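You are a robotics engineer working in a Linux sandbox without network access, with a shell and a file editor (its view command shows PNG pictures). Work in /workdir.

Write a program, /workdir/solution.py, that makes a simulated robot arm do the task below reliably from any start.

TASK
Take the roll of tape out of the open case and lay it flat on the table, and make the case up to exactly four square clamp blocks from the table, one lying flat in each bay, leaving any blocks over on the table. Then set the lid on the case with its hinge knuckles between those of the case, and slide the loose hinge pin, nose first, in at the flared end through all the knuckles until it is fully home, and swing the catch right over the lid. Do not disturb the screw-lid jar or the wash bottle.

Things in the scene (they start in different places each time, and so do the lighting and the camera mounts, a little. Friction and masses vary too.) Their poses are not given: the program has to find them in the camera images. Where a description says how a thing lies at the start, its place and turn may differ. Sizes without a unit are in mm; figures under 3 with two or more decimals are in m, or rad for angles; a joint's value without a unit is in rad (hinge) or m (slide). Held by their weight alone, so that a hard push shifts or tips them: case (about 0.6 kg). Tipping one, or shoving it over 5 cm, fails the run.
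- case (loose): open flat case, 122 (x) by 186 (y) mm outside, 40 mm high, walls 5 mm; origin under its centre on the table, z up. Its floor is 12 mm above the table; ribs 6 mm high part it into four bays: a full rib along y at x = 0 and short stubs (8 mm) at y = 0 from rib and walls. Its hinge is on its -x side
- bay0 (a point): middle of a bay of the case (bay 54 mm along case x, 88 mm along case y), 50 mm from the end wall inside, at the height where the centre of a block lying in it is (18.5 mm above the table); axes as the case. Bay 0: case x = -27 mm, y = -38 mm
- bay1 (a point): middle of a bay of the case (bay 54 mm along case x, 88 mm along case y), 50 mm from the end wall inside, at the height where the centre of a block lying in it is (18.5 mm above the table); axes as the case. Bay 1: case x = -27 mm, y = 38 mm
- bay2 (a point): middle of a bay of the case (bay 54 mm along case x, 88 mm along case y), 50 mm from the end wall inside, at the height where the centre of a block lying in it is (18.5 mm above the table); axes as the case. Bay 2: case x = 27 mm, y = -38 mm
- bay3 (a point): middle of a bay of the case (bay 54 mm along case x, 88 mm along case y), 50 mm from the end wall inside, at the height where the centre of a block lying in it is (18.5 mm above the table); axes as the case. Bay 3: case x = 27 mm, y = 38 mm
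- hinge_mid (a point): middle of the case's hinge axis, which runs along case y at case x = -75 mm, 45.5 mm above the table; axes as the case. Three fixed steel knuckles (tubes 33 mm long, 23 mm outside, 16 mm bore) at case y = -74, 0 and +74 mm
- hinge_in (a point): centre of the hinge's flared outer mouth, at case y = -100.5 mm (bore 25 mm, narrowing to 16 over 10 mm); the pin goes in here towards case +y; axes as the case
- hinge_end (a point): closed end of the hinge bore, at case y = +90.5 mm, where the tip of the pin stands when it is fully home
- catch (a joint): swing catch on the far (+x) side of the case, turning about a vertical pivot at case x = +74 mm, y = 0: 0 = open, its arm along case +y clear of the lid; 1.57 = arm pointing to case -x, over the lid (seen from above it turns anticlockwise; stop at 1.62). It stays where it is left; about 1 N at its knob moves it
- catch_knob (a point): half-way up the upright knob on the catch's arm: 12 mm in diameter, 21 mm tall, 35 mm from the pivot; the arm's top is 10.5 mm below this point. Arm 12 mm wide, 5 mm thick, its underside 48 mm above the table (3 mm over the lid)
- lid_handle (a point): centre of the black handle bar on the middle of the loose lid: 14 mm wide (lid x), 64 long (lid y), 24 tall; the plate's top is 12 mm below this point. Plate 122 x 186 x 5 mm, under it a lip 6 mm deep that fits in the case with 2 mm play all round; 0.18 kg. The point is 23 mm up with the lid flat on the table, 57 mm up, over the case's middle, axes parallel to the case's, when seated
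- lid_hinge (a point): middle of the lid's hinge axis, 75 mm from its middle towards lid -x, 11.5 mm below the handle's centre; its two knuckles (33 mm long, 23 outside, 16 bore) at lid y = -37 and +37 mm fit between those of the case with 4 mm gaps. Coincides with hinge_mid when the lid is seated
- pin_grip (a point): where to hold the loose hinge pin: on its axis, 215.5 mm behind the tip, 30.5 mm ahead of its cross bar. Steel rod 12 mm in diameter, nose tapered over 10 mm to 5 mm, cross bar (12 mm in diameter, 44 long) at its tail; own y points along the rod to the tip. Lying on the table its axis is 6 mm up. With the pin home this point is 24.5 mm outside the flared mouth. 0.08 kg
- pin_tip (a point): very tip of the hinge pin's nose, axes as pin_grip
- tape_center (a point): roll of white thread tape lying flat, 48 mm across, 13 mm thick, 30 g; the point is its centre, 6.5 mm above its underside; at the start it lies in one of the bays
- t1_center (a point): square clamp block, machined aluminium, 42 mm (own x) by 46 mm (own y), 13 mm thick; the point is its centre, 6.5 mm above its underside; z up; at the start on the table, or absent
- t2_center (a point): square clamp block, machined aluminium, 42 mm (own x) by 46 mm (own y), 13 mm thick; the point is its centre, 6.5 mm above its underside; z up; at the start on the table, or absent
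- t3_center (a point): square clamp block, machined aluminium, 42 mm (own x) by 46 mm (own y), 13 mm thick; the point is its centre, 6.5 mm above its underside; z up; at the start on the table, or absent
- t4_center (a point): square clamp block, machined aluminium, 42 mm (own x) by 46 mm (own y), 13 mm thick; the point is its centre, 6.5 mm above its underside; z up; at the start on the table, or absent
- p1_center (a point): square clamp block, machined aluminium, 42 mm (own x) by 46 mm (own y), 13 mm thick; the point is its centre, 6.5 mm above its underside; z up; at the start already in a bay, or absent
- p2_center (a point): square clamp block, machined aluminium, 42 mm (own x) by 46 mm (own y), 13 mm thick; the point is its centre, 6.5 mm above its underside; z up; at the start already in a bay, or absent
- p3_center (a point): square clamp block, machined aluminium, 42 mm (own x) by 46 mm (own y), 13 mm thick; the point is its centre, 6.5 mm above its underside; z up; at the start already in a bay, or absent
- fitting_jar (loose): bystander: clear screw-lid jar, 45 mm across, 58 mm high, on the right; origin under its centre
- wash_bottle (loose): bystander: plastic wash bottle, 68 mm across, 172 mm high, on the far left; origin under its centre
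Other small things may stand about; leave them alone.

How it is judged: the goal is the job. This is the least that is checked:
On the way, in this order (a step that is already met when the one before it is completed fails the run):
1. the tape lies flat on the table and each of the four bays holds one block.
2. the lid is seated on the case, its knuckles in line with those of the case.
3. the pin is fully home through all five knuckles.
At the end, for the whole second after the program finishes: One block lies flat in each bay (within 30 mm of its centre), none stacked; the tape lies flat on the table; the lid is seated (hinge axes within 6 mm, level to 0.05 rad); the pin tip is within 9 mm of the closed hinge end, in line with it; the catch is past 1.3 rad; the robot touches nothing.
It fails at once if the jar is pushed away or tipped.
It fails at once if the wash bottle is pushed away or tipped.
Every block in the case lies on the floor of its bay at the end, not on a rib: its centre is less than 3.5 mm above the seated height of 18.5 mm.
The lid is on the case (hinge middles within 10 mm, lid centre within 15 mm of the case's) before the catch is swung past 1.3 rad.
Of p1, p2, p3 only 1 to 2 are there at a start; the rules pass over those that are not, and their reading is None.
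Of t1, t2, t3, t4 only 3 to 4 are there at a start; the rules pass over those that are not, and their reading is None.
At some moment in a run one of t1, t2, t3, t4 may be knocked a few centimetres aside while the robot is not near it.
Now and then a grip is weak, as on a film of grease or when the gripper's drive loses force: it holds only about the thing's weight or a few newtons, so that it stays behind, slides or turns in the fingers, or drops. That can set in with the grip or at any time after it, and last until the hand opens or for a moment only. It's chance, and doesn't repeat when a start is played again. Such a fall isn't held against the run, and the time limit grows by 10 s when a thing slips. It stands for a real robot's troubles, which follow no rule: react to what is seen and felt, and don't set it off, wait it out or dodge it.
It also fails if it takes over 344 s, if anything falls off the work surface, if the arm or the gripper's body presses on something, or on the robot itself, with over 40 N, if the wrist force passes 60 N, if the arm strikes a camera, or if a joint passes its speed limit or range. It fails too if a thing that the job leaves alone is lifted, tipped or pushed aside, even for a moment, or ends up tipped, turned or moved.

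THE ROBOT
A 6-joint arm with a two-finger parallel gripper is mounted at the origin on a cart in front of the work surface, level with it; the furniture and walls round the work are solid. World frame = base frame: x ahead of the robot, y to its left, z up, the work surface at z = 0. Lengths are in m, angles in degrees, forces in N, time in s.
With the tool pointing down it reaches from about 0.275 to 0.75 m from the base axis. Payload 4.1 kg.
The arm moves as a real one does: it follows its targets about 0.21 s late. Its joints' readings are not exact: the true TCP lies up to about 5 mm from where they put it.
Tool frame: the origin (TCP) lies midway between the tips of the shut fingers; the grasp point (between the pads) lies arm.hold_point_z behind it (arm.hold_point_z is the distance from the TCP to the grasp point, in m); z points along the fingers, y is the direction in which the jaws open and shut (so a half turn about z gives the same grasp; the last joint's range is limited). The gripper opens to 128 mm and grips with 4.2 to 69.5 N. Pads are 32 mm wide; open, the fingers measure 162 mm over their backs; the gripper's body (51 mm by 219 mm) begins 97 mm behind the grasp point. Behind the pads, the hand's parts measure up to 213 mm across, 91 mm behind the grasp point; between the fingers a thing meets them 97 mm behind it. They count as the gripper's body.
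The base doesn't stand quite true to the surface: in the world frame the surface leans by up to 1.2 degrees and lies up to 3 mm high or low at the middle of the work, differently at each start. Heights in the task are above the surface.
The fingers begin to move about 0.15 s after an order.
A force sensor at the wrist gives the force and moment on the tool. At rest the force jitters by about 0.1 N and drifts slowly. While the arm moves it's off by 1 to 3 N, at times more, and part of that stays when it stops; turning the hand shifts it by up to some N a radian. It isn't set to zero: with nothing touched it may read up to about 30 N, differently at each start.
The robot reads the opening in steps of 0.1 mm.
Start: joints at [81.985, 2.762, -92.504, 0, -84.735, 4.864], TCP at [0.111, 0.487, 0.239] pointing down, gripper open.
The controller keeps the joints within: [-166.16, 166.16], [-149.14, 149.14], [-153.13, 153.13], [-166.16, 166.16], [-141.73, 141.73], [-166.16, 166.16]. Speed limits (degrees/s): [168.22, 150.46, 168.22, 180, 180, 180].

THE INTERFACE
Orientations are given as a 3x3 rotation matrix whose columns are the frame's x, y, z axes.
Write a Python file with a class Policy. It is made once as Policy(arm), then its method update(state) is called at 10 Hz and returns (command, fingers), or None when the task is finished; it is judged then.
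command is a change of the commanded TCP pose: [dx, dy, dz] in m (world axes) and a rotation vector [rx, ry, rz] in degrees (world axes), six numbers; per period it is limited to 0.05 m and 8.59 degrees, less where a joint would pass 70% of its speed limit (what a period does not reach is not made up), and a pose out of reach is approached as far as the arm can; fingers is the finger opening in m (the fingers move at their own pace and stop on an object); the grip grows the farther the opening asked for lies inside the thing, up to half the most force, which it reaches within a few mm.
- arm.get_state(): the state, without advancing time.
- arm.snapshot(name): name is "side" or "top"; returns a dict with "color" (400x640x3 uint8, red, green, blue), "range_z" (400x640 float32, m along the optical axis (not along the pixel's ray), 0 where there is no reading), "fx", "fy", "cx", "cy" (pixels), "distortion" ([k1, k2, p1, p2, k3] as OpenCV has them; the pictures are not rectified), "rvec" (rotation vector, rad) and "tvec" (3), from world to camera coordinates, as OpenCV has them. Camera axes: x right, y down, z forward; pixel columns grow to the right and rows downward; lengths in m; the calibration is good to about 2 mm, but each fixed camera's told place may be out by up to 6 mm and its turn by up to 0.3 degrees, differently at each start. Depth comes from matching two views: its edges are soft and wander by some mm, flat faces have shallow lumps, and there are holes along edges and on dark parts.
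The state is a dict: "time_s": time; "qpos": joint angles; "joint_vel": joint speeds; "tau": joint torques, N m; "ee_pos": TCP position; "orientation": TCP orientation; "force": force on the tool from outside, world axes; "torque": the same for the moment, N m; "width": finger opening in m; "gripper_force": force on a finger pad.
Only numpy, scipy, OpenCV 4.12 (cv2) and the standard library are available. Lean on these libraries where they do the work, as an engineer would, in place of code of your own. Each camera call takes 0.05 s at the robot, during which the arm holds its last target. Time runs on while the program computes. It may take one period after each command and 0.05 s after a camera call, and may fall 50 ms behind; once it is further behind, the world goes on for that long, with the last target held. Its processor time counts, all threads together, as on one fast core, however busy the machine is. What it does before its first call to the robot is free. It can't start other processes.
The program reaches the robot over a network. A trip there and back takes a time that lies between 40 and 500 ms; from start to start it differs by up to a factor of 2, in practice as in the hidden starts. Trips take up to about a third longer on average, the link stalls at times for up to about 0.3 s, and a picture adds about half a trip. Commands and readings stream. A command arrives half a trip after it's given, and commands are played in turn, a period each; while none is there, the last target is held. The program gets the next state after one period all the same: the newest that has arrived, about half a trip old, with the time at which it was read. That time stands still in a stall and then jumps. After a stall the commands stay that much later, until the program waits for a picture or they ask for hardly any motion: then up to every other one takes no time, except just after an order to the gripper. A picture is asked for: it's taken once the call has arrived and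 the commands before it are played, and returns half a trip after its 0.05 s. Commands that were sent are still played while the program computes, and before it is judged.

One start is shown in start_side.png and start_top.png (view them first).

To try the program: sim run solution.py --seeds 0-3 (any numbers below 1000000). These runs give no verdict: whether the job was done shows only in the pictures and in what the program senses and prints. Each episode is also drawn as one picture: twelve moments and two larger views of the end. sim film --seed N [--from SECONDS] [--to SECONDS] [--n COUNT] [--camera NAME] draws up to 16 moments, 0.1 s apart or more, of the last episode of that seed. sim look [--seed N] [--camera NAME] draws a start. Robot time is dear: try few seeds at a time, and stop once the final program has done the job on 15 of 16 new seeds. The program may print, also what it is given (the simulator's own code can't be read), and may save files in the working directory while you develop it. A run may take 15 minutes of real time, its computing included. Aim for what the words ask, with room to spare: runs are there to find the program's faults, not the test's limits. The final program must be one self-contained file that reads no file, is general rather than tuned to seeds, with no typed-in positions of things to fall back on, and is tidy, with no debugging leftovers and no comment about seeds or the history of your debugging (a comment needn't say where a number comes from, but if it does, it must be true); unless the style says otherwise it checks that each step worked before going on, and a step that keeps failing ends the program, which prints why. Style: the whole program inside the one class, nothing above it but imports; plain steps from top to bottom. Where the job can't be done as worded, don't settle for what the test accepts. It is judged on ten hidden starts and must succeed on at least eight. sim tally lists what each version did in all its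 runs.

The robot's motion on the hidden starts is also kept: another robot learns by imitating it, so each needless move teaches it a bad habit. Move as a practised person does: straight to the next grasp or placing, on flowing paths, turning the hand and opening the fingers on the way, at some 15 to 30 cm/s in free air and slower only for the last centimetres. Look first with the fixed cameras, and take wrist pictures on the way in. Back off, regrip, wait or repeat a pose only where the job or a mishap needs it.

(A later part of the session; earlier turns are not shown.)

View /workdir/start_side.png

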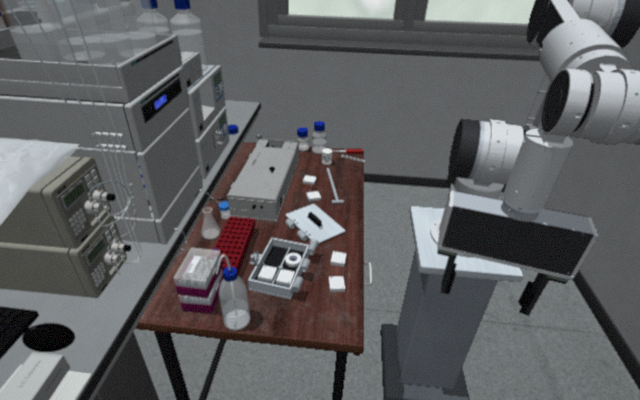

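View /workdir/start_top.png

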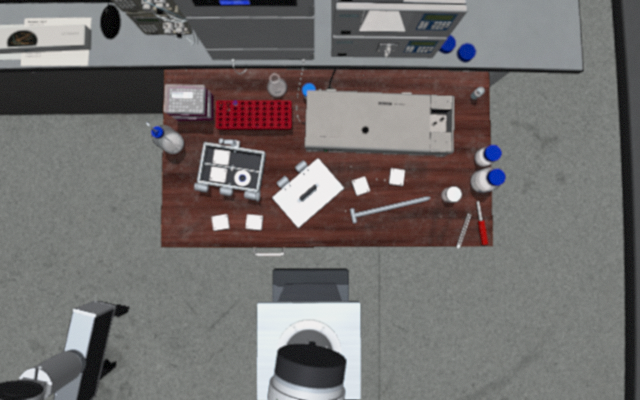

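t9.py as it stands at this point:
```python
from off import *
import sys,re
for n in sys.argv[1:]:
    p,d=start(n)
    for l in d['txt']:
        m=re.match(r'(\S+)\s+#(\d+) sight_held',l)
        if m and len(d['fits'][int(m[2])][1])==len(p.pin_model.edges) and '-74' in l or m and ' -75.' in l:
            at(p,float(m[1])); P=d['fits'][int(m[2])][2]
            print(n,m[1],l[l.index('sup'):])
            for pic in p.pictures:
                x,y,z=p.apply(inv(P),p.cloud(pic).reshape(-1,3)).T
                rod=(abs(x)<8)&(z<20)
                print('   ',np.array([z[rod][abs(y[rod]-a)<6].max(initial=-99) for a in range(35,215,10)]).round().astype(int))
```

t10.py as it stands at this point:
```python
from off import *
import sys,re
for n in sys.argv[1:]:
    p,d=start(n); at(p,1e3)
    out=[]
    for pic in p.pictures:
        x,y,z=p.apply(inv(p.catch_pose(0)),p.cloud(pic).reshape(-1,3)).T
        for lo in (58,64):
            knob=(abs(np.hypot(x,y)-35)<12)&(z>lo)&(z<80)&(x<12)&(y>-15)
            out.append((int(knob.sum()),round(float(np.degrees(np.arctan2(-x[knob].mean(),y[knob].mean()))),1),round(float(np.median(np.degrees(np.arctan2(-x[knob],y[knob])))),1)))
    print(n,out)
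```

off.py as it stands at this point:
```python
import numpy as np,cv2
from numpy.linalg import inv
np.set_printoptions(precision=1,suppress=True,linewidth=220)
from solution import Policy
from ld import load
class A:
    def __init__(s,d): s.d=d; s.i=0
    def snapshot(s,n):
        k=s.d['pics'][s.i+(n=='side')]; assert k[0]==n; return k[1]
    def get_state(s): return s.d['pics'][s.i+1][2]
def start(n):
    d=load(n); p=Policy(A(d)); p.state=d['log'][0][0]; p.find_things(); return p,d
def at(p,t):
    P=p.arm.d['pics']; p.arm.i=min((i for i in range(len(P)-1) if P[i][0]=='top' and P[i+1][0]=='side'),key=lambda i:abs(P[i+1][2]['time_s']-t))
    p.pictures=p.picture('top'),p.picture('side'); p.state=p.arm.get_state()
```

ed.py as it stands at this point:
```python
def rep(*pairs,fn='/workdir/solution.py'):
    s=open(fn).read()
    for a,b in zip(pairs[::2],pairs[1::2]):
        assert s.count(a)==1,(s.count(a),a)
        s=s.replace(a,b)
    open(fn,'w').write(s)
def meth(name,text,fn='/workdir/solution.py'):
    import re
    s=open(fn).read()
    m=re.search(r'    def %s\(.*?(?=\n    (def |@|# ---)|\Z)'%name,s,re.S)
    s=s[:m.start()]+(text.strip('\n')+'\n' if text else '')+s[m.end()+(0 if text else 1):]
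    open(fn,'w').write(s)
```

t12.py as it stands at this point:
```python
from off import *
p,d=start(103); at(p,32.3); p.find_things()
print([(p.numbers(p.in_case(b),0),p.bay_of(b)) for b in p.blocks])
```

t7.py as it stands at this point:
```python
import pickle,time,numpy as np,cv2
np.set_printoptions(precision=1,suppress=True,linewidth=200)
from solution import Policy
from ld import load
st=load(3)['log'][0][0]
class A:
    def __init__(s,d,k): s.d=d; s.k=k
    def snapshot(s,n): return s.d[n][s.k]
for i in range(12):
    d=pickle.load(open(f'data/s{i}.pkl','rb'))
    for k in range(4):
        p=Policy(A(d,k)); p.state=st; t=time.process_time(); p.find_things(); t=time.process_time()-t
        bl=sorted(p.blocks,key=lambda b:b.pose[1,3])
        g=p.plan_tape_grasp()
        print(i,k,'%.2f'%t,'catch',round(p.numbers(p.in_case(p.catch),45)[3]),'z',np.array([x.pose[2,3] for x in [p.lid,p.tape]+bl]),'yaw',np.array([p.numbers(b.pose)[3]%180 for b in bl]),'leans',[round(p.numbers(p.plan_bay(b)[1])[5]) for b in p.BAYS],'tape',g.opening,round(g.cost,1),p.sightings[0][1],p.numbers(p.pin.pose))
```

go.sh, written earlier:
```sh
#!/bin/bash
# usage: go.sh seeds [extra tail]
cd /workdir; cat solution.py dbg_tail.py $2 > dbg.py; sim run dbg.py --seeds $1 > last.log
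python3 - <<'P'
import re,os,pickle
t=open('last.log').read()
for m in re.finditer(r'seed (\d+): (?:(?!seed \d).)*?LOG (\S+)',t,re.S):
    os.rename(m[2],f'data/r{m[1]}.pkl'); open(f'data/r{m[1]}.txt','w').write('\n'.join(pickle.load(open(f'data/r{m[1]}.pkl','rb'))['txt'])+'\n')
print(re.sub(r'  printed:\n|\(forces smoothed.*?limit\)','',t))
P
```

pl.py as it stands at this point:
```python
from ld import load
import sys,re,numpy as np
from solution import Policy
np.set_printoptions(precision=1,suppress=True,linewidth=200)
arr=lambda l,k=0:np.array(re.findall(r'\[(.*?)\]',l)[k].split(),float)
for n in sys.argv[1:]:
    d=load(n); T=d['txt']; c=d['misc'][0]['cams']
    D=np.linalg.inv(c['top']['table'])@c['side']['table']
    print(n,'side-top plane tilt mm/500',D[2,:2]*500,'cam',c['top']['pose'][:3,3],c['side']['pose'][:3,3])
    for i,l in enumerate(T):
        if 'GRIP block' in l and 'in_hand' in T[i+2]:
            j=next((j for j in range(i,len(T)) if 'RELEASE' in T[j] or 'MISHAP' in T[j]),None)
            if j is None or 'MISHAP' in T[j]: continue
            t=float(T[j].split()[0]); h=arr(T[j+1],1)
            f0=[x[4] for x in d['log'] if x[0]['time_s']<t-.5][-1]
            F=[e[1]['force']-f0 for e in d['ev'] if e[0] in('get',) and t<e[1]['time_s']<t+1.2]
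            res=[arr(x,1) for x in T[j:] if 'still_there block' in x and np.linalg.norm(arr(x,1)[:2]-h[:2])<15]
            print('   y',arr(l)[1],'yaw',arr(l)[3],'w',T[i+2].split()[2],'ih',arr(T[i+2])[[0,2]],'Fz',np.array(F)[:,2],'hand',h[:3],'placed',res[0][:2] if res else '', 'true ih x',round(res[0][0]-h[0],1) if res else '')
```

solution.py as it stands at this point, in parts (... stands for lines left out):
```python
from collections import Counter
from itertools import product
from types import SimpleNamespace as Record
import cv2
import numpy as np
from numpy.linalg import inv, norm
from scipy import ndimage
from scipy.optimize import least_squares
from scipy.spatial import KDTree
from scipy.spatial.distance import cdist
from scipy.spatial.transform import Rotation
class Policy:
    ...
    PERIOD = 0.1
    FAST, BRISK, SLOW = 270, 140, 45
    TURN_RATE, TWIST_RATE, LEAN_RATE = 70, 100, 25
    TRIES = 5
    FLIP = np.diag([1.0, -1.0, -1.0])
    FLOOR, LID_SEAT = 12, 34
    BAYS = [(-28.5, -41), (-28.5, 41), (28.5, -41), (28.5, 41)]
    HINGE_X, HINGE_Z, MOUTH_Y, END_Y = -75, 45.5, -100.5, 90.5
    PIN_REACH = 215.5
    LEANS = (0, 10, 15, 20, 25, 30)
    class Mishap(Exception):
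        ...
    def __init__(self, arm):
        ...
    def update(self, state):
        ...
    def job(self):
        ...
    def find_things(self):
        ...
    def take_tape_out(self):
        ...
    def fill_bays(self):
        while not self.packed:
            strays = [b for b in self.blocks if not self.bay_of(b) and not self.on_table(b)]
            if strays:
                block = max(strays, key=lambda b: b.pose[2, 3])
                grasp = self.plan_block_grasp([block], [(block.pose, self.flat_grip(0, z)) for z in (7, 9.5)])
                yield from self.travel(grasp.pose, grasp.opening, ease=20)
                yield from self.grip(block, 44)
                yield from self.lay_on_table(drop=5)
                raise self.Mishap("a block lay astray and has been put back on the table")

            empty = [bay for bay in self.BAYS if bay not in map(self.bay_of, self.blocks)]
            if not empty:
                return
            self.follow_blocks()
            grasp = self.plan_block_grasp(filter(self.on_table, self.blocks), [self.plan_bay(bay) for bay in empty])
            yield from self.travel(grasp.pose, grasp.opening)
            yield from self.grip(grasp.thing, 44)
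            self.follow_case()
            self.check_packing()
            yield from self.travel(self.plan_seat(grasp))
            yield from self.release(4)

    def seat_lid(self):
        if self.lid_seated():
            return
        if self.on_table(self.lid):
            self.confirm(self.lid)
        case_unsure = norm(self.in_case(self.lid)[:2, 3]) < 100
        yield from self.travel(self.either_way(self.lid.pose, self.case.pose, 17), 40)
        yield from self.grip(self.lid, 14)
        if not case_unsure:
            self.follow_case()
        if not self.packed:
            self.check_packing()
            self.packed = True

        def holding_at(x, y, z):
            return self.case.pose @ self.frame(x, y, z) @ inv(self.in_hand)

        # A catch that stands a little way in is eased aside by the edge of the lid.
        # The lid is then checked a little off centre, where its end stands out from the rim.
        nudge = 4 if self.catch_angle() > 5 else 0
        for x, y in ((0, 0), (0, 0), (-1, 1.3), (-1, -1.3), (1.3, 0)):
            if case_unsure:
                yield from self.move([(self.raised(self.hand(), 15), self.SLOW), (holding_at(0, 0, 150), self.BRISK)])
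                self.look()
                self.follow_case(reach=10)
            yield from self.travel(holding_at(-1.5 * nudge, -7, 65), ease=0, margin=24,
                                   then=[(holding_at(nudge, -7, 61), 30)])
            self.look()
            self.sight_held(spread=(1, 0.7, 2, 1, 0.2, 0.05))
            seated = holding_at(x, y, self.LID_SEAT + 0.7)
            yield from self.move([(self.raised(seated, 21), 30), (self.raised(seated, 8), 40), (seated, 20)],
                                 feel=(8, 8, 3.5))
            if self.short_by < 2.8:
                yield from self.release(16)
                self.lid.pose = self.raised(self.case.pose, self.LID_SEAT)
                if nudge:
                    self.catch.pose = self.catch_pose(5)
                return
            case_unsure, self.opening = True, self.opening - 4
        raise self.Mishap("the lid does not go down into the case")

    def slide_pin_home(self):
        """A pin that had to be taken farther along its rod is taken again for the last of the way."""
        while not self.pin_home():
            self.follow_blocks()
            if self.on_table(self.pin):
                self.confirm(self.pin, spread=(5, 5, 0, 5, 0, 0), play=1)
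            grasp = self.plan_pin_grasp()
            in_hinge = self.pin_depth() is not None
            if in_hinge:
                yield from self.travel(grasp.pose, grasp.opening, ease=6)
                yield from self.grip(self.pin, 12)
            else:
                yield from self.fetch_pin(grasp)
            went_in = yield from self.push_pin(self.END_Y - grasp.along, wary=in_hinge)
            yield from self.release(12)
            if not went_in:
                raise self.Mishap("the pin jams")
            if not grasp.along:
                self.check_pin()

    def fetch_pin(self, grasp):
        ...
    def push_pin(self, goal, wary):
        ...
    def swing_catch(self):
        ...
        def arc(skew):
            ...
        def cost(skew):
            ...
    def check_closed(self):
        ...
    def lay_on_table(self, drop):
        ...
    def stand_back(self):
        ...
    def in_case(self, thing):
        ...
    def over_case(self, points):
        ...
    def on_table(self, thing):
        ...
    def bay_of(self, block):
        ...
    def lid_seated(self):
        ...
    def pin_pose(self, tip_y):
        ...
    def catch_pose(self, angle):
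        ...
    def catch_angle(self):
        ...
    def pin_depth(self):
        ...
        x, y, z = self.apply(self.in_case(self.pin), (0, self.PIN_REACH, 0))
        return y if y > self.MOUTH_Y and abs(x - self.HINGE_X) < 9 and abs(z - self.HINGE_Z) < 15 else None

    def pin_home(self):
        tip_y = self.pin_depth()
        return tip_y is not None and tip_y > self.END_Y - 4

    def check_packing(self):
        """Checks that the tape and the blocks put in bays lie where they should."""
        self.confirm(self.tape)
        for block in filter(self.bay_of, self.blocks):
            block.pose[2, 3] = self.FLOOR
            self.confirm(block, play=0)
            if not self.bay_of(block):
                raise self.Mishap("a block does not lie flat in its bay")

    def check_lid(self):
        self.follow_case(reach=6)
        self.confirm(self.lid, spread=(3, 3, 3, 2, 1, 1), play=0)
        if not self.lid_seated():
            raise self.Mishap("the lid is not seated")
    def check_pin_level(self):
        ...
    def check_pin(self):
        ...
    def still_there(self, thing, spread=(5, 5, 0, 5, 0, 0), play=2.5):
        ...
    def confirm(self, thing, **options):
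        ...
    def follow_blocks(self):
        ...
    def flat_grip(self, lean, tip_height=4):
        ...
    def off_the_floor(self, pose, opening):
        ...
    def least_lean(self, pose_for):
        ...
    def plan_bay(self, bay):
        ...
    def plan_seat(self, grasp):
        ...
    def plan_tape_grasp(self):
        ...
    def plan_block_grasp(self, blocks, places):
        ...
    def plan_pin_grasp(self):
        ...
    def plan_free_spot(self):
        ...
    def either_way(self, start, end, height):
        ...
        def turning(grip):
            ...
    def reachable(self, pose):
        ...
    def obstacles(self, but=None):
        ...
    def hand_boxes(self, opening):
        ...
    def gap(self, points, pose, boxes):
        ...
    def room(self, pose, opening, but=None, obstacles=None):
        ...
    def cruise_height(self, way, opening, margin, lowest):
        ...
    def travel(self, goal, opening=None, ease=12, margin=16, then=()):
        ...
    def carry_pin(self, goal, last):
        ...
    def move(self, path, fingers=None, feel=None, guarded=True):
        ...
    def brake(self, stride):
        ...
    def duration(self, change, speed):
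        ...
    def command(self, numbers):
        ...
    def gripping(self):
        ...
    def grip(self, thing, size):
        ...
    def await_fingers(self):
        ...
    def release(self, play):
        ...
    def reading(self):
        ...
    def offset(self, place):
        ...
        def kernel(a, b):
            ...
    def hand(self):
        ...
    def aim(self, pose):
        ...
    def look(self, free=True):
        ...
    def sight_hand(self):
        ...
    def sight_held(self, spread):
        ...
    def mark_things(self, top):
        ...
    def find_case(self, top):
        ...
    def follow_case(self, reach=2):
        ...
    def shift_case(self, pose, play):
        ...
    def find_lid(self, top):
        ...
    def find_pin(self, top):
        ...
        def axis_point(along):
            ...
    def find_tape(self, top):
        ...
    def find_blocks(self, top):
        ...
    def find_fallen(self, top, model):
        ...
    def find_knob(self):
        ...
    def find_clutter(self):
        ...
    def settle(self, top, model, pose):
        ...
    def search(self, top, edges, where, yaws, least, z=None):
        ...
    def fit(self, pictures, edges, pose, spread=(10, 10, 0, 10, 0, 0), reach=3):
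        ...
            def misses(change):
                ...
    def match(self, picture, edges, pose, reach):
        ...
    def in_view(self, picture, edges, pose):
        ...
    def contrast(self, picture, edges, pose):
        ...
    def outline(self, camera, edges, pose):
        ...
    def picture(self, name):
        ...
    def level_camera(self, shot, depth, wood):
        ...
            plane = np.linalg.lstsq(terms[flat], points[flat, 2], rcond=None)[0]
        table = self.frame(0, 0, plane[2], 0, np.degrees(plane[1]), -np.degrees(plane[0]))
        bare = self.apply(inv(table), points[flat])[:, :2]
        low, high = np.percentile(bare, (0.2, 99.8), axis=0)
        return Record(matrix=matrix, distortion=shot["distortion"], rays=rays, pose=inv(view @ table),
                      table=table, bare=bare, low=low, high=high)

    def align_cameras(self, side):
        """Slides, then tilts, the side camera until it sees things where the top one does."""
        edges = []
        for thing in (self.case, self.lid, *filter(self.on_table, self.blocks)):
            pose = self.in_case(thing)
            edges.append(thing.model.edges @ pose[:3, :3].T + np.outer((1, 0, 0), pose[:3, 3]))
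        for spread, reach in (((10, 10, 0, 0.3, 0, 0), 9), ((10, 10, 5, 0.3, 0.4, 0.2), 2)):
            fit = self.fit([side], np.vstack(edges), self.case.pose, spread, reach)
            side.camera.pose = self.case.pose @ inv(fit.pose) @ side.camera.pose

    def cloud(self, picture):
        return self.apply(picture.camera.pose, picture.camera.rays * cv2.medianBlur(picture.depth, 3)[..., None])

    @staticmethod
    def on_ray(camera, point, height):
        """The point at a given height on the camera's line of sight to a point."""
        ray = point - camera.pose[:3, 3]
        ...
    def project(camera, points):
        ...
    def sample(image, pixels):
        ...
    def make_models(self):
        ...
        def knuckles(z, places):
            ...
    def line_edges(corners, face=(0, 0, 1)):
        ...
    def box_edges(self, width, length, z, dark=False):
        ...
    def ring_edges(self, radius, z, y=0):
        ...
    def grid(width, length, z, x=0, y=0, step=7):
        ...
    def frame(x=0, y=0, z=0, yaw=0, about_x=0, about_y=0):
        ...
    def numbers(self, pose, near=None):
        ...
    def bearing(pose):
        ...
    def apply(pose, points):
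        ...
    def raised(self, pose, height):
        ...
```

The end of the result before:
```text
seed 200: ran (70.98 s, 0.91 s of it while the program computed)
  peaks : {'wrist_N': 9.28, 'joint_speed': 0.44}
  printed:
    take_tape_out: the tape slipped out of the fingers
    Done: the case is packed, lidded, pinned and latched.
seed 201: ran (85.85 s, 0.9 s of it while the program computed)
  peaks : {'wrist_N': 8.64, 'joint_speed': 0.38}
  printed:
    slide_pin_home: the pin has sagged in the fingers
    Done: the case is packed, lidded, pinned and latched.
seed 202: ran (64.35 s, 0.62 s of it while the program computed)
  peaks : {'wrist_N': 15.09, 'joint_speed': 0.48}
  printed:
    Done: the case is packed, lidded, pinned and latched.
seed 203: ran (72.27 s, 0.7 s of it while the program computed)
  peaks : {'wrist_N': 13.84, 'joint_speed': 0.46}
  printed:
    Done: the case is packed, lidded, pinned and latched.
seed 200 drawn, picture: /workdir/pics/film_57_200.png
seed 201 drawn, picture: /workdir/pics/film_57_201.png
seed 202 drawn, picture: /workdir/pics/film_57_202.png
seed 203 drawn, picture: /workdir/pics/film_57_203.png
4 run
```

```bash
cd /workdir && cat > mont.py <<'P'
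import sys,glob,os,subprocess,cv2,numpy as np
rows=[]
for a in sys.argv[1:]:
    n,t=a.split(':'); t=float(t)
    f=cv2.imread(max(glob.glob(f'pics/film_*_{n}.png'),key=os.path.getmtime))
    o=subprocess.run(f'sim film --seed {n} --from {t-2.5} --to {t} --n 2 --camera side',shell=True,capture_output=True,text=True).stdout.split()[-1]
    g=cv2.imread(o); z=lambda im:cv2.resize(im,None,fx=360/im.shape[0],fy=360/im.shape[0],interpolation=cv2.INTER_CUBIC)
    r=np.hstack([z(g[235:365,205:335]),z(g[235:365,805:935]),z(f[815:975,130:330]),z(f[900:1060,790:970])]); cv2.putText(r,n,(5,25),0,.9,(0,255,255),2); rows.append(r)
cv2.imwrite('m.png',np.vstack(rows))
P
python3 mont.py 200:37 201:34 202:28 203:36
```

View /workdir/m.png

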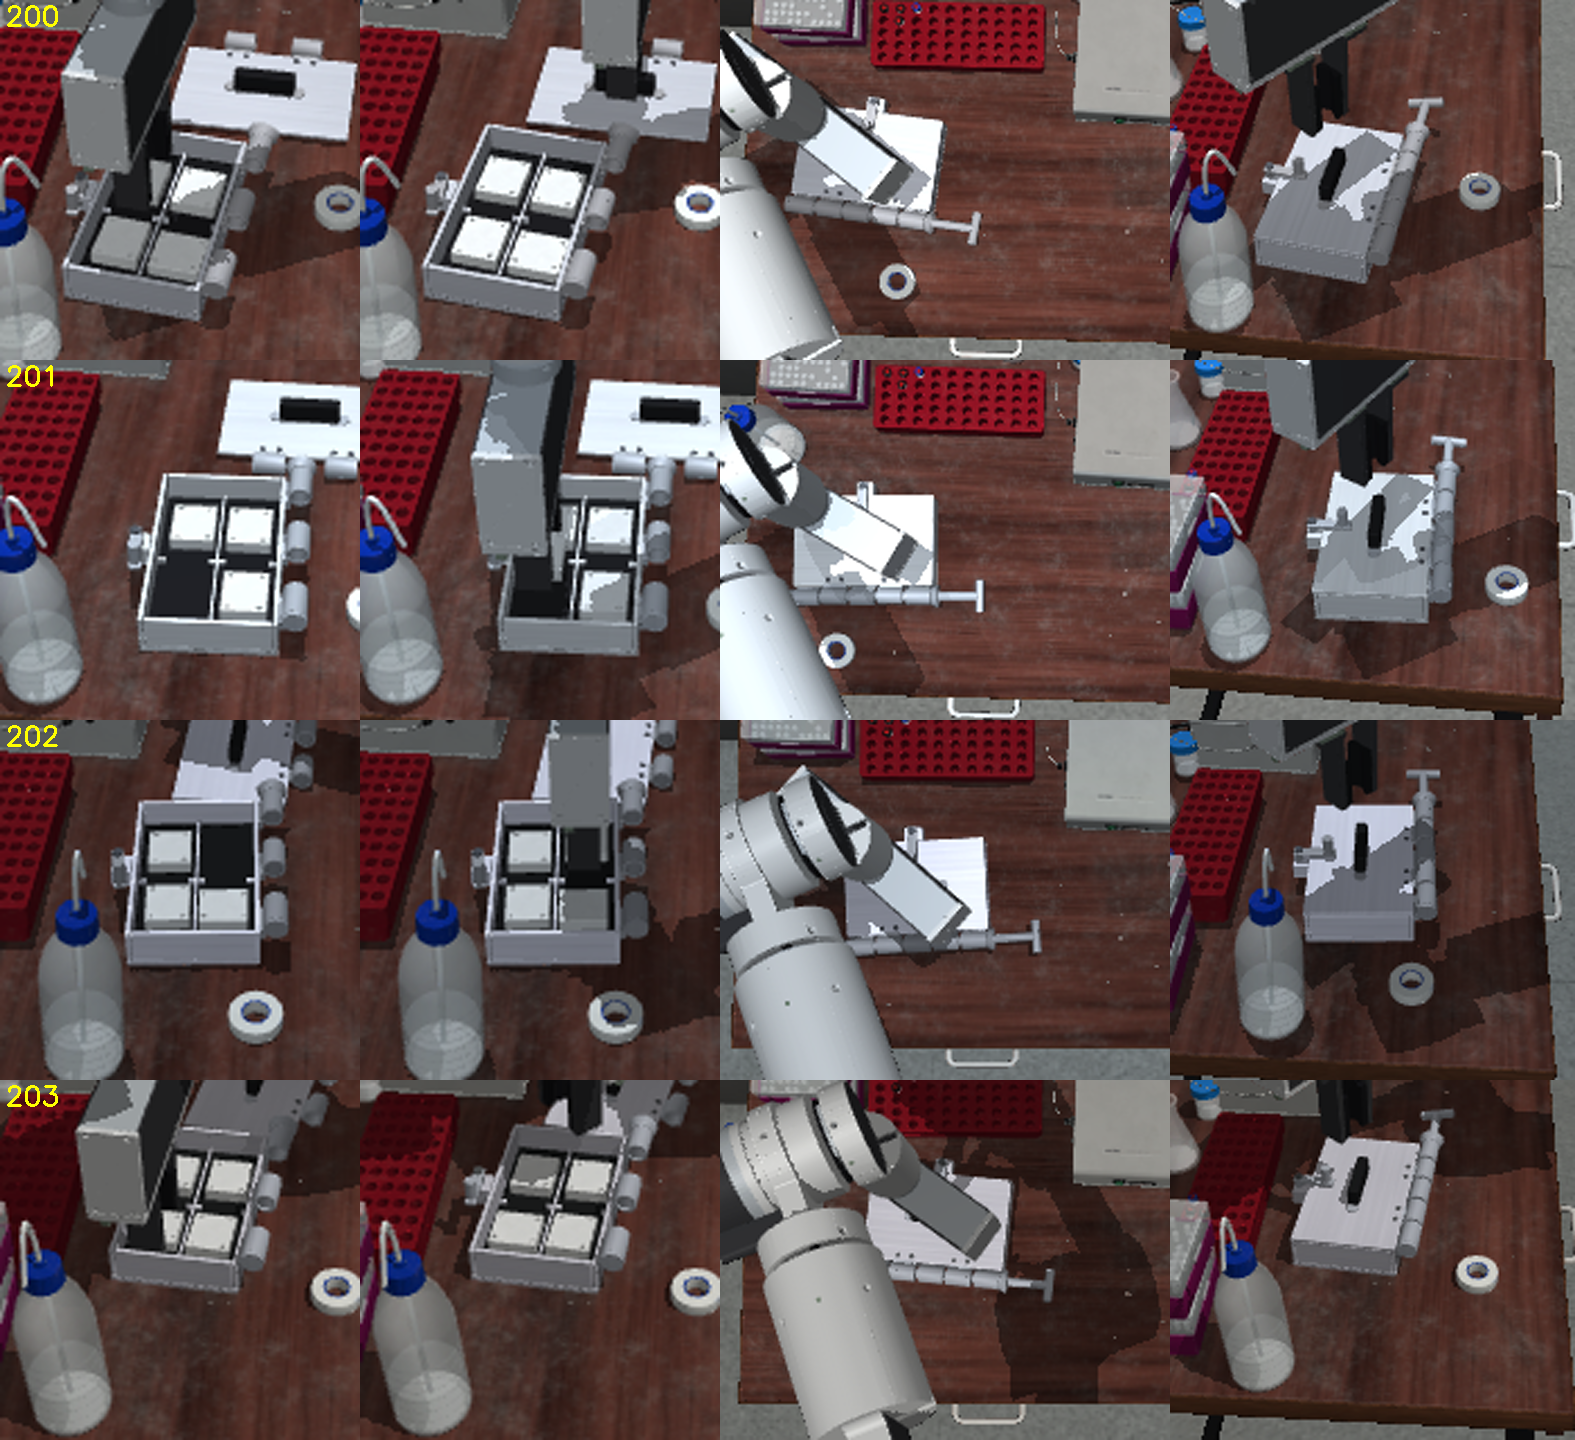

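```bash
cd /workdir && sim run solution.py --seeds 204-207 | sed 's/(forces.*limit)//'
```

```text
seed 204: ran (58.34 s, 0.75 s of it while the program computed)
  peaks : {'wrist_N': 10.44, 'joint_speed': 0.48}
  printed:
    Done: the case is packed, lidded, pinned and latched.
seed 205: ran (98.1 s, 1.38 s of it while the program computed)
  peaks : {'wrist_N': 15.64, 'joint_speed': 0.45}
  printed:
    fill_bays: the block is not where it was left
    slide_pin_home: the pin has sagged in the fingers
    check_closed: the catch is not over the lid
    Done: the case is packed, lidded, pinned and latched.
seed 206: ran (65.46 s, 0.5 s of it while the program computed)
  peaks : {'wrist_N': 11.43, 'joint_speed': 0.36}
  printed:
    Done: the case is packed, lidded, pinned and latched.
seed 207: ran (65.04 s, 0.53 s of it while the program computed)
  peaks : {'wrist_N': 12.36, 'joint_speed': 0.36}
  printed:
    Done: the case is packed, lidded, pinned and latched.
seed 204 drawn, picture: /workdir/pics/film_61_204.png
seed 205 drawn, picture: /workdir/pics/film_61_205.png
seed 206 drawn, picture: /workdir/pics/film_61_206.png
seed 207 drawn, picture: /workdir/pics/film_61_207.png
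4 run
```

```bash
cd /workdir && python3 mont.py 204:26 205:46 206:31 207:30; cp m.png m2.png; sim film --seed 205 --from 84 --to 96 --n 9 --camera side; ./go.sh 205; grep "KNOB\|MISHAP\|GRIP pin\|sight_held" -A1 data/r205.txt | cut -c1-170; OMP_NUM_THREADS=1 python3 t9.py 205 101 103 104 105 106;  OMP_NUM_THREADS=1 python3 t10.py 205 101 103 104 105 106 2>/dev/null
```

View /workdir/m2.png

```text
picture: /workdir/pics/part_12_205.png
seed 205: ran (75.69 s, 1.19 s of it while the program computed)
  peaks : {'wrist_N': 12.46, 'joint_speed': 0.35}
    LOG data/run_0.003560.pkl
    fill_bays: the block is not where it was left
      at 20.1083
    Done: the case is packed, lidded, pinned and latched.
seed 205 drawn, picture: /workdir/pics/film_62_205.png
1 run

20.1 MISHAP the block is not where it was left
20.8 RELEASE [ 475.3 -219.6    1.7  -27.4    0.     0. ] w 41.89 F 14.12 short 0
--
47.7  #46 sight_held  d [ 1.1  1.   0.5 -0.6 -0.3  0. ] incase [ 0.9 -6.  62.1 -0.6 -0.3  0. ] sup 0.92 shown 1.35 err 0.18 
49.5 RELEASE [565.9 142.5  47.8 -95.6   0.    0.3] w 13.92 F 10.28 short 0
--
55.7 GRIP pin [ 448.6 -424.2   -2.2  -70.3    0.     0. ] catch 5.0
56.4  #52 sight_hand  d [-0.3 -0.2 -0.2 -0.4  0.   0. ] incase [ -59.1 -576.3    1.2  -64.6   -0.     0. ] sup 0.84 shown 0.76 err 0.24 [0.4 0.8 0.6]
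--
59.2  #54 sight_held  d [ 0.5 -0.   0.  -0.1  0.   0. ] incase [ -74.8 -330.7   44.7   -0.1    0.     0. ] sup 0.99 shown 1.09 err 0.19 
64.7 RELEASE [479.2  27.   38.  -96.    0.    0. ] w 11.35 F 34.75 short 0
--
74.2 KNOB 81.56
205 59.2 sup 0.99 shown 1.09 err 0.19 
    [-99 -99 -99 -99 -99 -99 -99 -99 -99 -99 -99  12   0  -1  -1   0   0  -2]
    [10 10 10  9  8  7  7  9  7  8 10 14 14 14 13 14 14  9]
103 55.7 sup 0.97 shown 1.23 err 0.13 
    [-99 -99 -99 -99 -99 -99 -99 -99 -99  13   9  -3  -6  -6  -6  -5  -4  -4]
    [ 1  4  3 -9 -8 -6 -2  0  0 -1 -3 -2  2  1  4  2  5  5]
104 45.3 sup 0.91 shown 0.96 err 0.29 
    [-99 -99 -99 -99 -99 -99 -99 -99 -99 -99 -99 -99 -99 -99 -99 -99 -99   9]
    [4 0 0 1 2 3 3 5 2 2 2 1 0 3 1 3 1 3]
205 [(5, 94.1, 94.8), (1, 94.8, 94.8), (35, 81.8, 77.1), (21, 84.2, 79.8)]
101 [(0, nan, nan), (0, nan, nan), (21, 97.6, 94.5), (7, 94.9, 91.5)]
103 [(0, nan, nan), (0, nan, nan), (23, 94.7, 89.3), (6, 86.9, 86.5)]
104 [(23, 75.8, 80.8), (9, 72.0, 78.9), (22, 89.5, 86.6), (9, 90.1, 86.8)]
105 [(15, 89.0, 90.8), (7, 89.9, 90.4), (15, 89.6, 89.7), (9, 91.5, 89.8)]
106 [(0, nan, nan), (0, nan, nan), (24, 92.5, 90.1), (11, 96.3, 94.1)]
```

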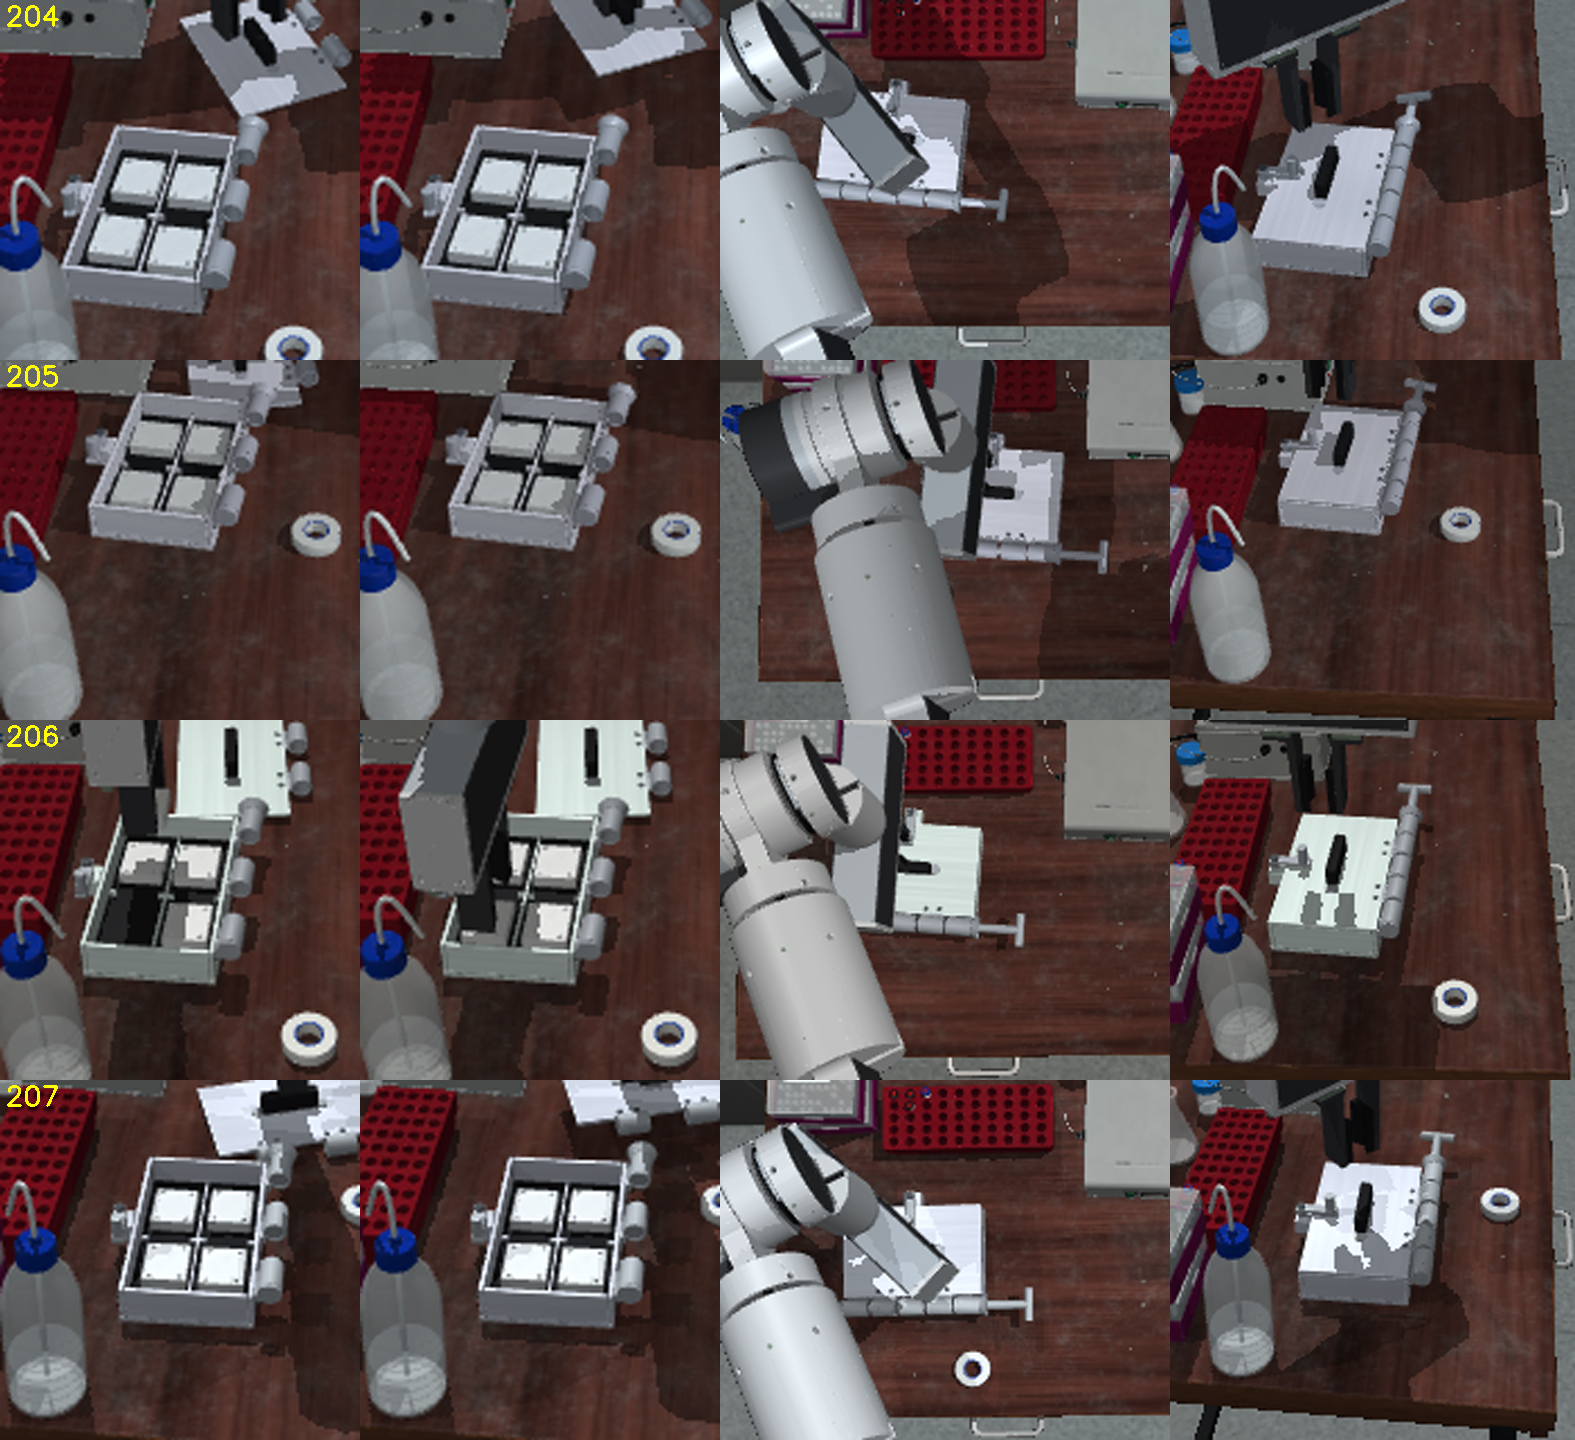

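```bash
cd /workdir && head -2 data/r205.txt | cut -c1-100; cat > t13.py <<'P'
from off import *
import sys,re
ims=[]
for n in sys.argv[1:]:
    p,d=start(n)
    for l in d['txt']:
        m=re.match(r'(\S+)\s+#(\d+) sight_held',l)
        if m and len(d['fits'][int(m[2])][1])==len(p.pin_model.edges):
            at(p,float(m[1])); P=d['fits'][int(m[2])][2]; C=p.cloud(p.pictures[1])
            x,y,z=p.apply(inv(P),C.reshape(-1,3)).T
            rod=(abs(x)<8)&(z<25)
            f=lambda r:np.median([z[rod][abs(y[rod]-a)<6].max(initial=-45) for a in r])
            tab=np.median(z[(abs(abs(x)-30)<10)&(y>40)&(y<150)])+P[2,3]
            print(n,m[1],'near %.1f far %.1f knuckle %.1f table %.1f'%(f(range(35,80,10)),f(range(95,200,10)),f(range(245,330,10))-11.5,tab))
            c=p.project(p.cameras['side'],p.apply(P,(0,180,0)))[0].astype(int)
            ims.append(cv2.resize(cv2.applyColorMap(np.clip((C[c[1]-50:c[1]+50,c[0]-50:c[0]+30,2]+15)*3,0,255).astype('u1'),cv2.COLORMAP_TURBO),None,fx=4,fy=4,interpolation=0))
cv2.imwrite('m.png',np.hstack(ims[:5]))
P
OMP_NUM_THREADS=1 python3 t13.py 205 101 103 104 105 106 0 1 2 3 5 6 7 8 14 15 16 17 18
```

View /workdir/m.png

```text
0.0  #0 align_cameras  d [2.8 6.8 0.  0.1 0.  0. ] incase [2.8 6.8 0.  0.1 0.  0. ] sup 0.71 shown 0
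0.0  #1 align_cameras  d [ 1.5 -7.5 -6.2 -0.   0.   0.1] incase [ 1.5 -7.5 -6.2 -0.   0.   0.1] sup 
205 59.2 near 10.1 far 13.4 knuckle 4.0 table 7.3
101 52.4 near -0.5 far -1.8 knuckle -3.1 table 186.4
103 55.7 near 0.5 far 0.4 knuckle 2.5 table 3.1
104 45.3 near 0.5 far 2.1 knuckle 0.1 table 4.2
105 59.2 near 0.5 far 1.7 knuckle -0.3 table 416.0
106 55.6 near 2.7 far 3.1 knuckle 3.4 table 2.9
0 47.0 near 4.4 far 0.4 knuckle 4.4 table 4.1
1 64.6 near 8.2 far 5.7 knuckle 4.8 table 4.8
2 43.4 near -1.4 far 3.1 knuckle -2.8 table 365.8
3 50.5 near 2.3 far 2.4 knuckle 0.5 table 2.0
5 56.2 near 3.2 far 2.9 knuckle -1.5 table 4.4
6 62.5 near 2.0 far 4.7 knuckle -0.4 table 1.7
7 44.3 near 0.1 far 6.2 knuckle 2.2 table 6.4
8 51.0 near -2.1 far 0.4 knuckle -1.5 table 0.7
14 91.2 near -45.0 far -44.6 knuckle 0.1 table 3.7
14 105.4 near -7.4 far -19.2 knuckle 0.3 table 3.9
14 119.2 near 1.6 far -2.5 knuckle 0.3 table 2.1
15 78.7 near -10.4 far -26.5 knuckle -3.8 table 398.5
15 90.7 near 2.3 far 0.5 knuckle -3.1 table 361.1
16 59.8 near 5.9 far 5.1 knuckle 1.4 table 6.9
16 75.0 near 5.7 far 8.0 knuckle 0.4 table 7.8
17 55.8 near 1.4 far -1.1 knuckle -2.3 table -1.3
18 57.3 near 2.2 far 3.8 knuckle -1.6 table 3.6
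```

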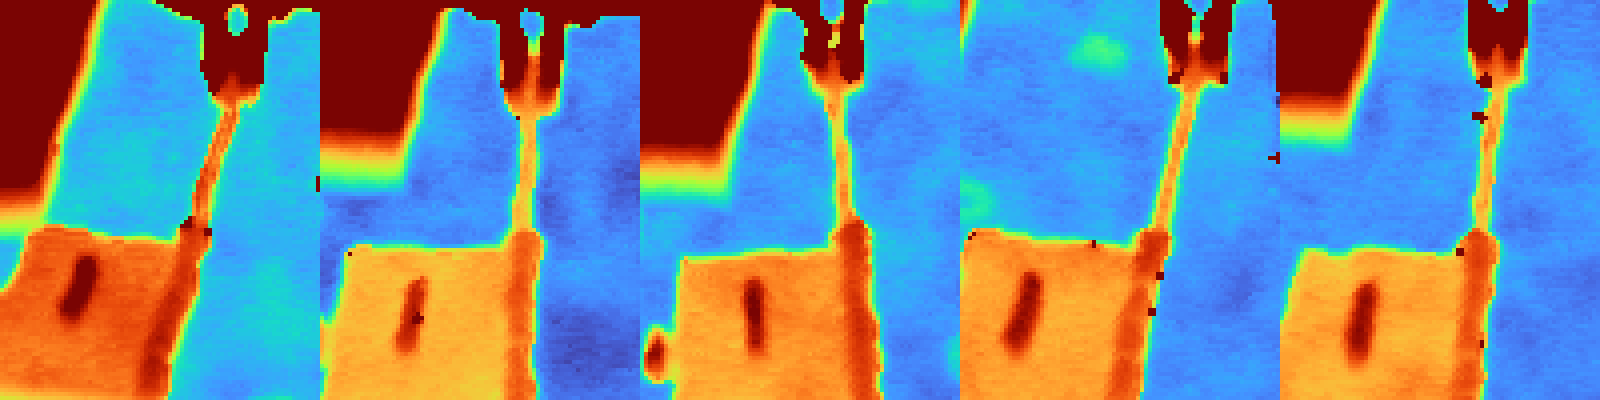

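```bash
cd /workdir && python3 - <<'P'
from ed import *
meth('align_cameras','''
    def align_cameras(self, side):
        """Slides, then tilts, the side camera until it sees things where the top one does."""
        camera, height, edges = side.camera, side.camera.pose[2, 3], []
        for thing in (self.case, self.lid, *filter(self.on_table, self.blocks)):
            pose = self.in_case(thing)
            edges.append(thing.model.edges @ pose[:3, :3].T + np.outer((1, 0, 0), pose[:3, 3]))
        for spread, reach in (((10, 10, 0, 0.3, 0, 0), 9), ((10, 10, 5, 0.3, 0.4, 0.2), 2)):
            fit = self.fit([side], np.vstack(edges), self.case.pose, spread, reach)
            camera.pose = self.case.pose @ inv(fit.pose) @ camera.pose
        camera.rays *= camera.pose[2, 3] / height  # So that its depths still end on the table.
''')
meth('follow_blocks','''
    def follow_blocks(self, chosen, **options):
        """Finds again any of the chosen blocks that has been knocked aside."""
        top = self.pictures[0]
        for block in filter(chosen, self.blocks):
            if self.still_there(block, **options):
                continue
            self.mark_things(top)
            others = [other.pose[:2, 3] for other in self.blocks if other is not block]
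            for found in self.find_blocks(top):
                new = found is not block and cdist([found.pose[:2, 3]], others).min() > 25
                if new and abs(found.pose[2, 3] - block.pose[2, 3]) < 3:
                    block.pose = found.pose
                    break
            else:
                raise self.Mishap("a block is not where it was left")
''')
meth('check_packing','''
    def check_packing(self):
        """Checks that the tape and the blocks put in bays lie where they should."""
        self.confirm(self.tape)
        packed = list(filter(self.bay_of, self.blocks))
        self.follow_blocks(self.bay_of, play=0)
        if not all(map(self.bay_of, packed)):
            raise self.Mishap("a block does not lie flat in its bay")
''')
s=open('solution.py').read().replace('self.follow_blocks()','self.follow_blocks(self.on_table)'); open('solution.py','w').write(s)
rep('''            yield from self.release(4)
''','''            yield from self.release(4)
            grasp.thing.pose[2, 3] = self.FLOOR
''')
P
cat > t12.py <<'P'
from off import *
import re
p,d=start(205); print([l[:130] for l in d['txt'] if l.startswith('20.1') or 'FOUND block' in l])
l=[l for l in d['txt'] if 'GRIP block' in l][0]; g=np.array(re.search(r'\[(.*?)\]',l)[1].split(),float)
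b=min(p.blocks,key=lambda b:np.linalg.norm(b.pose[:2,3]-g[:2]))
T=d['txt']; j=[i for i,l in enumerate(T) if 'RELEASE' in l][1]; h=np.array(re.findall(r'\[(.*?)\]',T[j+1])[1].split(),float)
b.pose=p.case.pose@p.frame(*h[:2],12); at(p,20.1); p.check_packing()
print(h,[(p.numbers(p.in_case(b),0),p.bay_of(b)) for b in p.blocks])
P
export OMP_NUM_THREADS=1; python3 t12.py; python3 t13.py 205 101 103 104 105 106 0 1 2 3 5 6 7 8 14 15 16 17 18; python3 t10.py 205 101 103 104 105 106 16 17 18 2>/dev/null; python3 t7.py | awk 'NR%4==1' | grep -o "leans.*tape .. -..."
```

```text
['0.0 FOUND block [433.8 112.3   0.  166.    0.    0. ] [-129.5  -43.7    0.   172.3    0.     0. ]', '0.0 FOUND block [ 540.2 -280.5    0.     8.7    0.     0. ] [  19.6 -422.4    0.    15.1    0.     0. ]', '0.0 FOUND block [ 474.9 -221.6    0.    62.6    0.     0. ] [ -51.9 -371.     0.    68.9    0.     0. ]', '0.0 FOUND block [537.5 104.8  12.   -5.9   0.    0. ] [-25.7 -39.7  12.    0.4   0.    0. ]', '20.1  #16 sight_hand  d [-0.3  0.8  1.4 -0.4  0.   0. ] incase [ -51.6 -370.2    5.8  -21.5    0.    -0. ] sup 0.89 shown 0.72 err', '20.1  w 41.77 F 34.72 in_hand [ 0.3  0.  -5.2 90.   0.   0. ] [-0.2  0.7  7.2]', '20.1  #17 follow_case  d [-0.2  0.   0.   0.1  0.   0. ] incase [-0.2  0.   0.   0.1  0.   0. ] sup 0.74 shown 1.94 err 0.3 ', '20.1  #18 still_there tape d [0.1 1.6 0.  0.  0.  0. ] incase [-155.5   62.9    0.     6.6    0.    -0. ] sup 0.9 shown 2.0 err 0.', '20.1  #19 still_there block d [-3.7 -1.6  0.   3.6  0.   0. ] incase [ -24.8   42.6   12.  -176.4    0.    -0. ] sup 0.51 shown 2.', '20.1 MISHAP the block is not where it was left', '23.9 FOUND block [ 475.2 -220.4    0.    61.9    0.     0. ] [ -52.9 -369.5    0.    68.1    0.     0. ]', '23.9 FOUND block [ 572.3 -314.1    0.     8.6    0.     0. ] [  53.7 -452.3    0.    14.7    0.     0. ]', '23.9 FOUND block [537.5 104.9  12.   -5.8   0.    0. ] [-25.7 -39.4  12.    0.3   0.    0. ]', '23.9 FOUND block [543.7 187.1  12.   -5.5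   0.    0. ] [-28.3  43.   12.    0.7   0.    0. ]']
205 59.2 near 3.5 far 7.5 knuckle -1.7 table 1.6
101 52.4 near 15.5 far 2.7 knuckle 2.1 table 190.1
103 55.7 near 1.2 far 0.1 knuckle 3.2 table 3.8
104 45.3 near 0.5 far 2.1 knuckle 0.1 table 4.2
105 59.2 near 2.3 far 3.2 knuckle 1.6 table 419.1
106 55.6 near 4.6 far 5.2 knuckle 5.2 table 4.9
0 47.0 near 4.7 far 1.5 knuckle 5.7 table 5.2
1 64.6 near 4.6 far 2.9 knuckle 3.2 table 2.7
2 43.4 near 3.1 far 6.6 knuckle 1.8 table 363.9
3 50.5 near 1.4 far 2.0 knuckle 0.1 table 1.6
5 56.2 near 4.2 far 4.0 knuckle -0.5 table 5.4
6 62.5 near 4.2 far 6.9 knuckle 2.1 table 4.1
7 44.3 near 1.3 far 7.9 knuckle 3.8 table 8.0
8 51.0 near 9.6 far 5.5 knuckle 2.8 table 6.0
14 91.2 near -42.1 far -41.9 knuckle 2.6 table 6.3
14 105.4 near -4.5 far -16.6 knuckle 3.2 table 6.6
14 119.2 near 4.6 far 0.8 knuckle 2.7 table 4.7
15 78.7 near -4.8 far -22.2 knuckle 0.7 table 400.9
15 90.7 near 6.4 far 4.6 knuckle 1.0 table 10.7
16 59.8 near 6.1 far 5.3 knuckle 1.6 table 7.1
16 75.0 near 7.6 far 8.2 knuckle 0.6 table 8.0
17 55.8 near 6.0 far 2.7 knuckle 2.3 table 3.7
18 57.3 near 8.3 far 7.9 knuckle 2.5 table 7.5
205 [(5, 94.1, 94.8), (1, 94.8, 94.8), (21, 90.5, 87.0), (11, 90.8, 91.3)]
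101 [(0, nan, nan), (0, nan, nan), (32, 89.7, 86.9), (17, 92.2, 88.9)]
103 [(0, nan, nan), (0, nan, nan), (23, 93.3, 87.8), (7, 85.3, 85.1)]
104 [(23, 75.8, 80.8), (9, 72.0, 78.9), (22, 89.5, 86.6), (9, 90.1, 86.8)]
105 [(15, 89.0, 90.8), (7, 89.9, 90.4), (17, 88.2, 86.8), (11, 87.5, 86.8)]
106 [(0, nan, nan), (0, nan, nan), (31, 91.2, 87.0), (14, 92.1, 88.7)]
16 [(24, 65.4, 78.9), (8, 46.5, 49.7), (32, 84.9, 80.1), (16, 81.3, 78.7)]
17 [(23, 42.2, 47.2), (13, 44.0, 47.2), (28, 49.3, 47.8), (15, 50.8, 49.1)]
18 [(20, 77.6, 88.8), (8, 76.9, 87.3), (26, 87.3, 85.7), (17, 88.6, 87.6)]
leans [0, 0, 0, 0] tape 62 -6.5
leans [0, 0, 0, 0] tape 58 -5.0
leans [0, 0, 0, -25] tape 62 -5.6
leans [0, 0, 0, 0] tape 62 -6.1
leans [0, 0, 0, 0] tape 58 -3.5
leans [0, 0, 0, 0] tape 58 -5.0
leans [0, 0, 0, 0] tape 58 -5.0
leans [0, 0, 0, -20] tape 58 -5.0
leans [0, 0, 0, 0] tape 58 -5.0
leans [0, 0, 0, 0] tape 58 -5.0
leans [0, 0, 0, 0] tape 55 -3.5
leans [0, 0, 0, 0] tape 58 -5.0
Traceback (most recent call last):
  File "/workdir/t12.py", line 7, in <module>
    b.pose=p.case.pose@p.frame(*h[:2],12); at(p,20.1); p.check_packing()
                                                       ~~~~~~~~~~~~~~~^^
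  File "/workdir/solution.py", line 335, in check_packing
    self.confirm(self.tape)
    ~~~~~~~~~~~~^^^^^^^^^^^
  File "/workdir/solution.py", line 375, in confirm
    raise self.Mishap(f"the {thing.model.name} is not where it was left")
solution.Policy.Mishap: the tape is not where it was left
```

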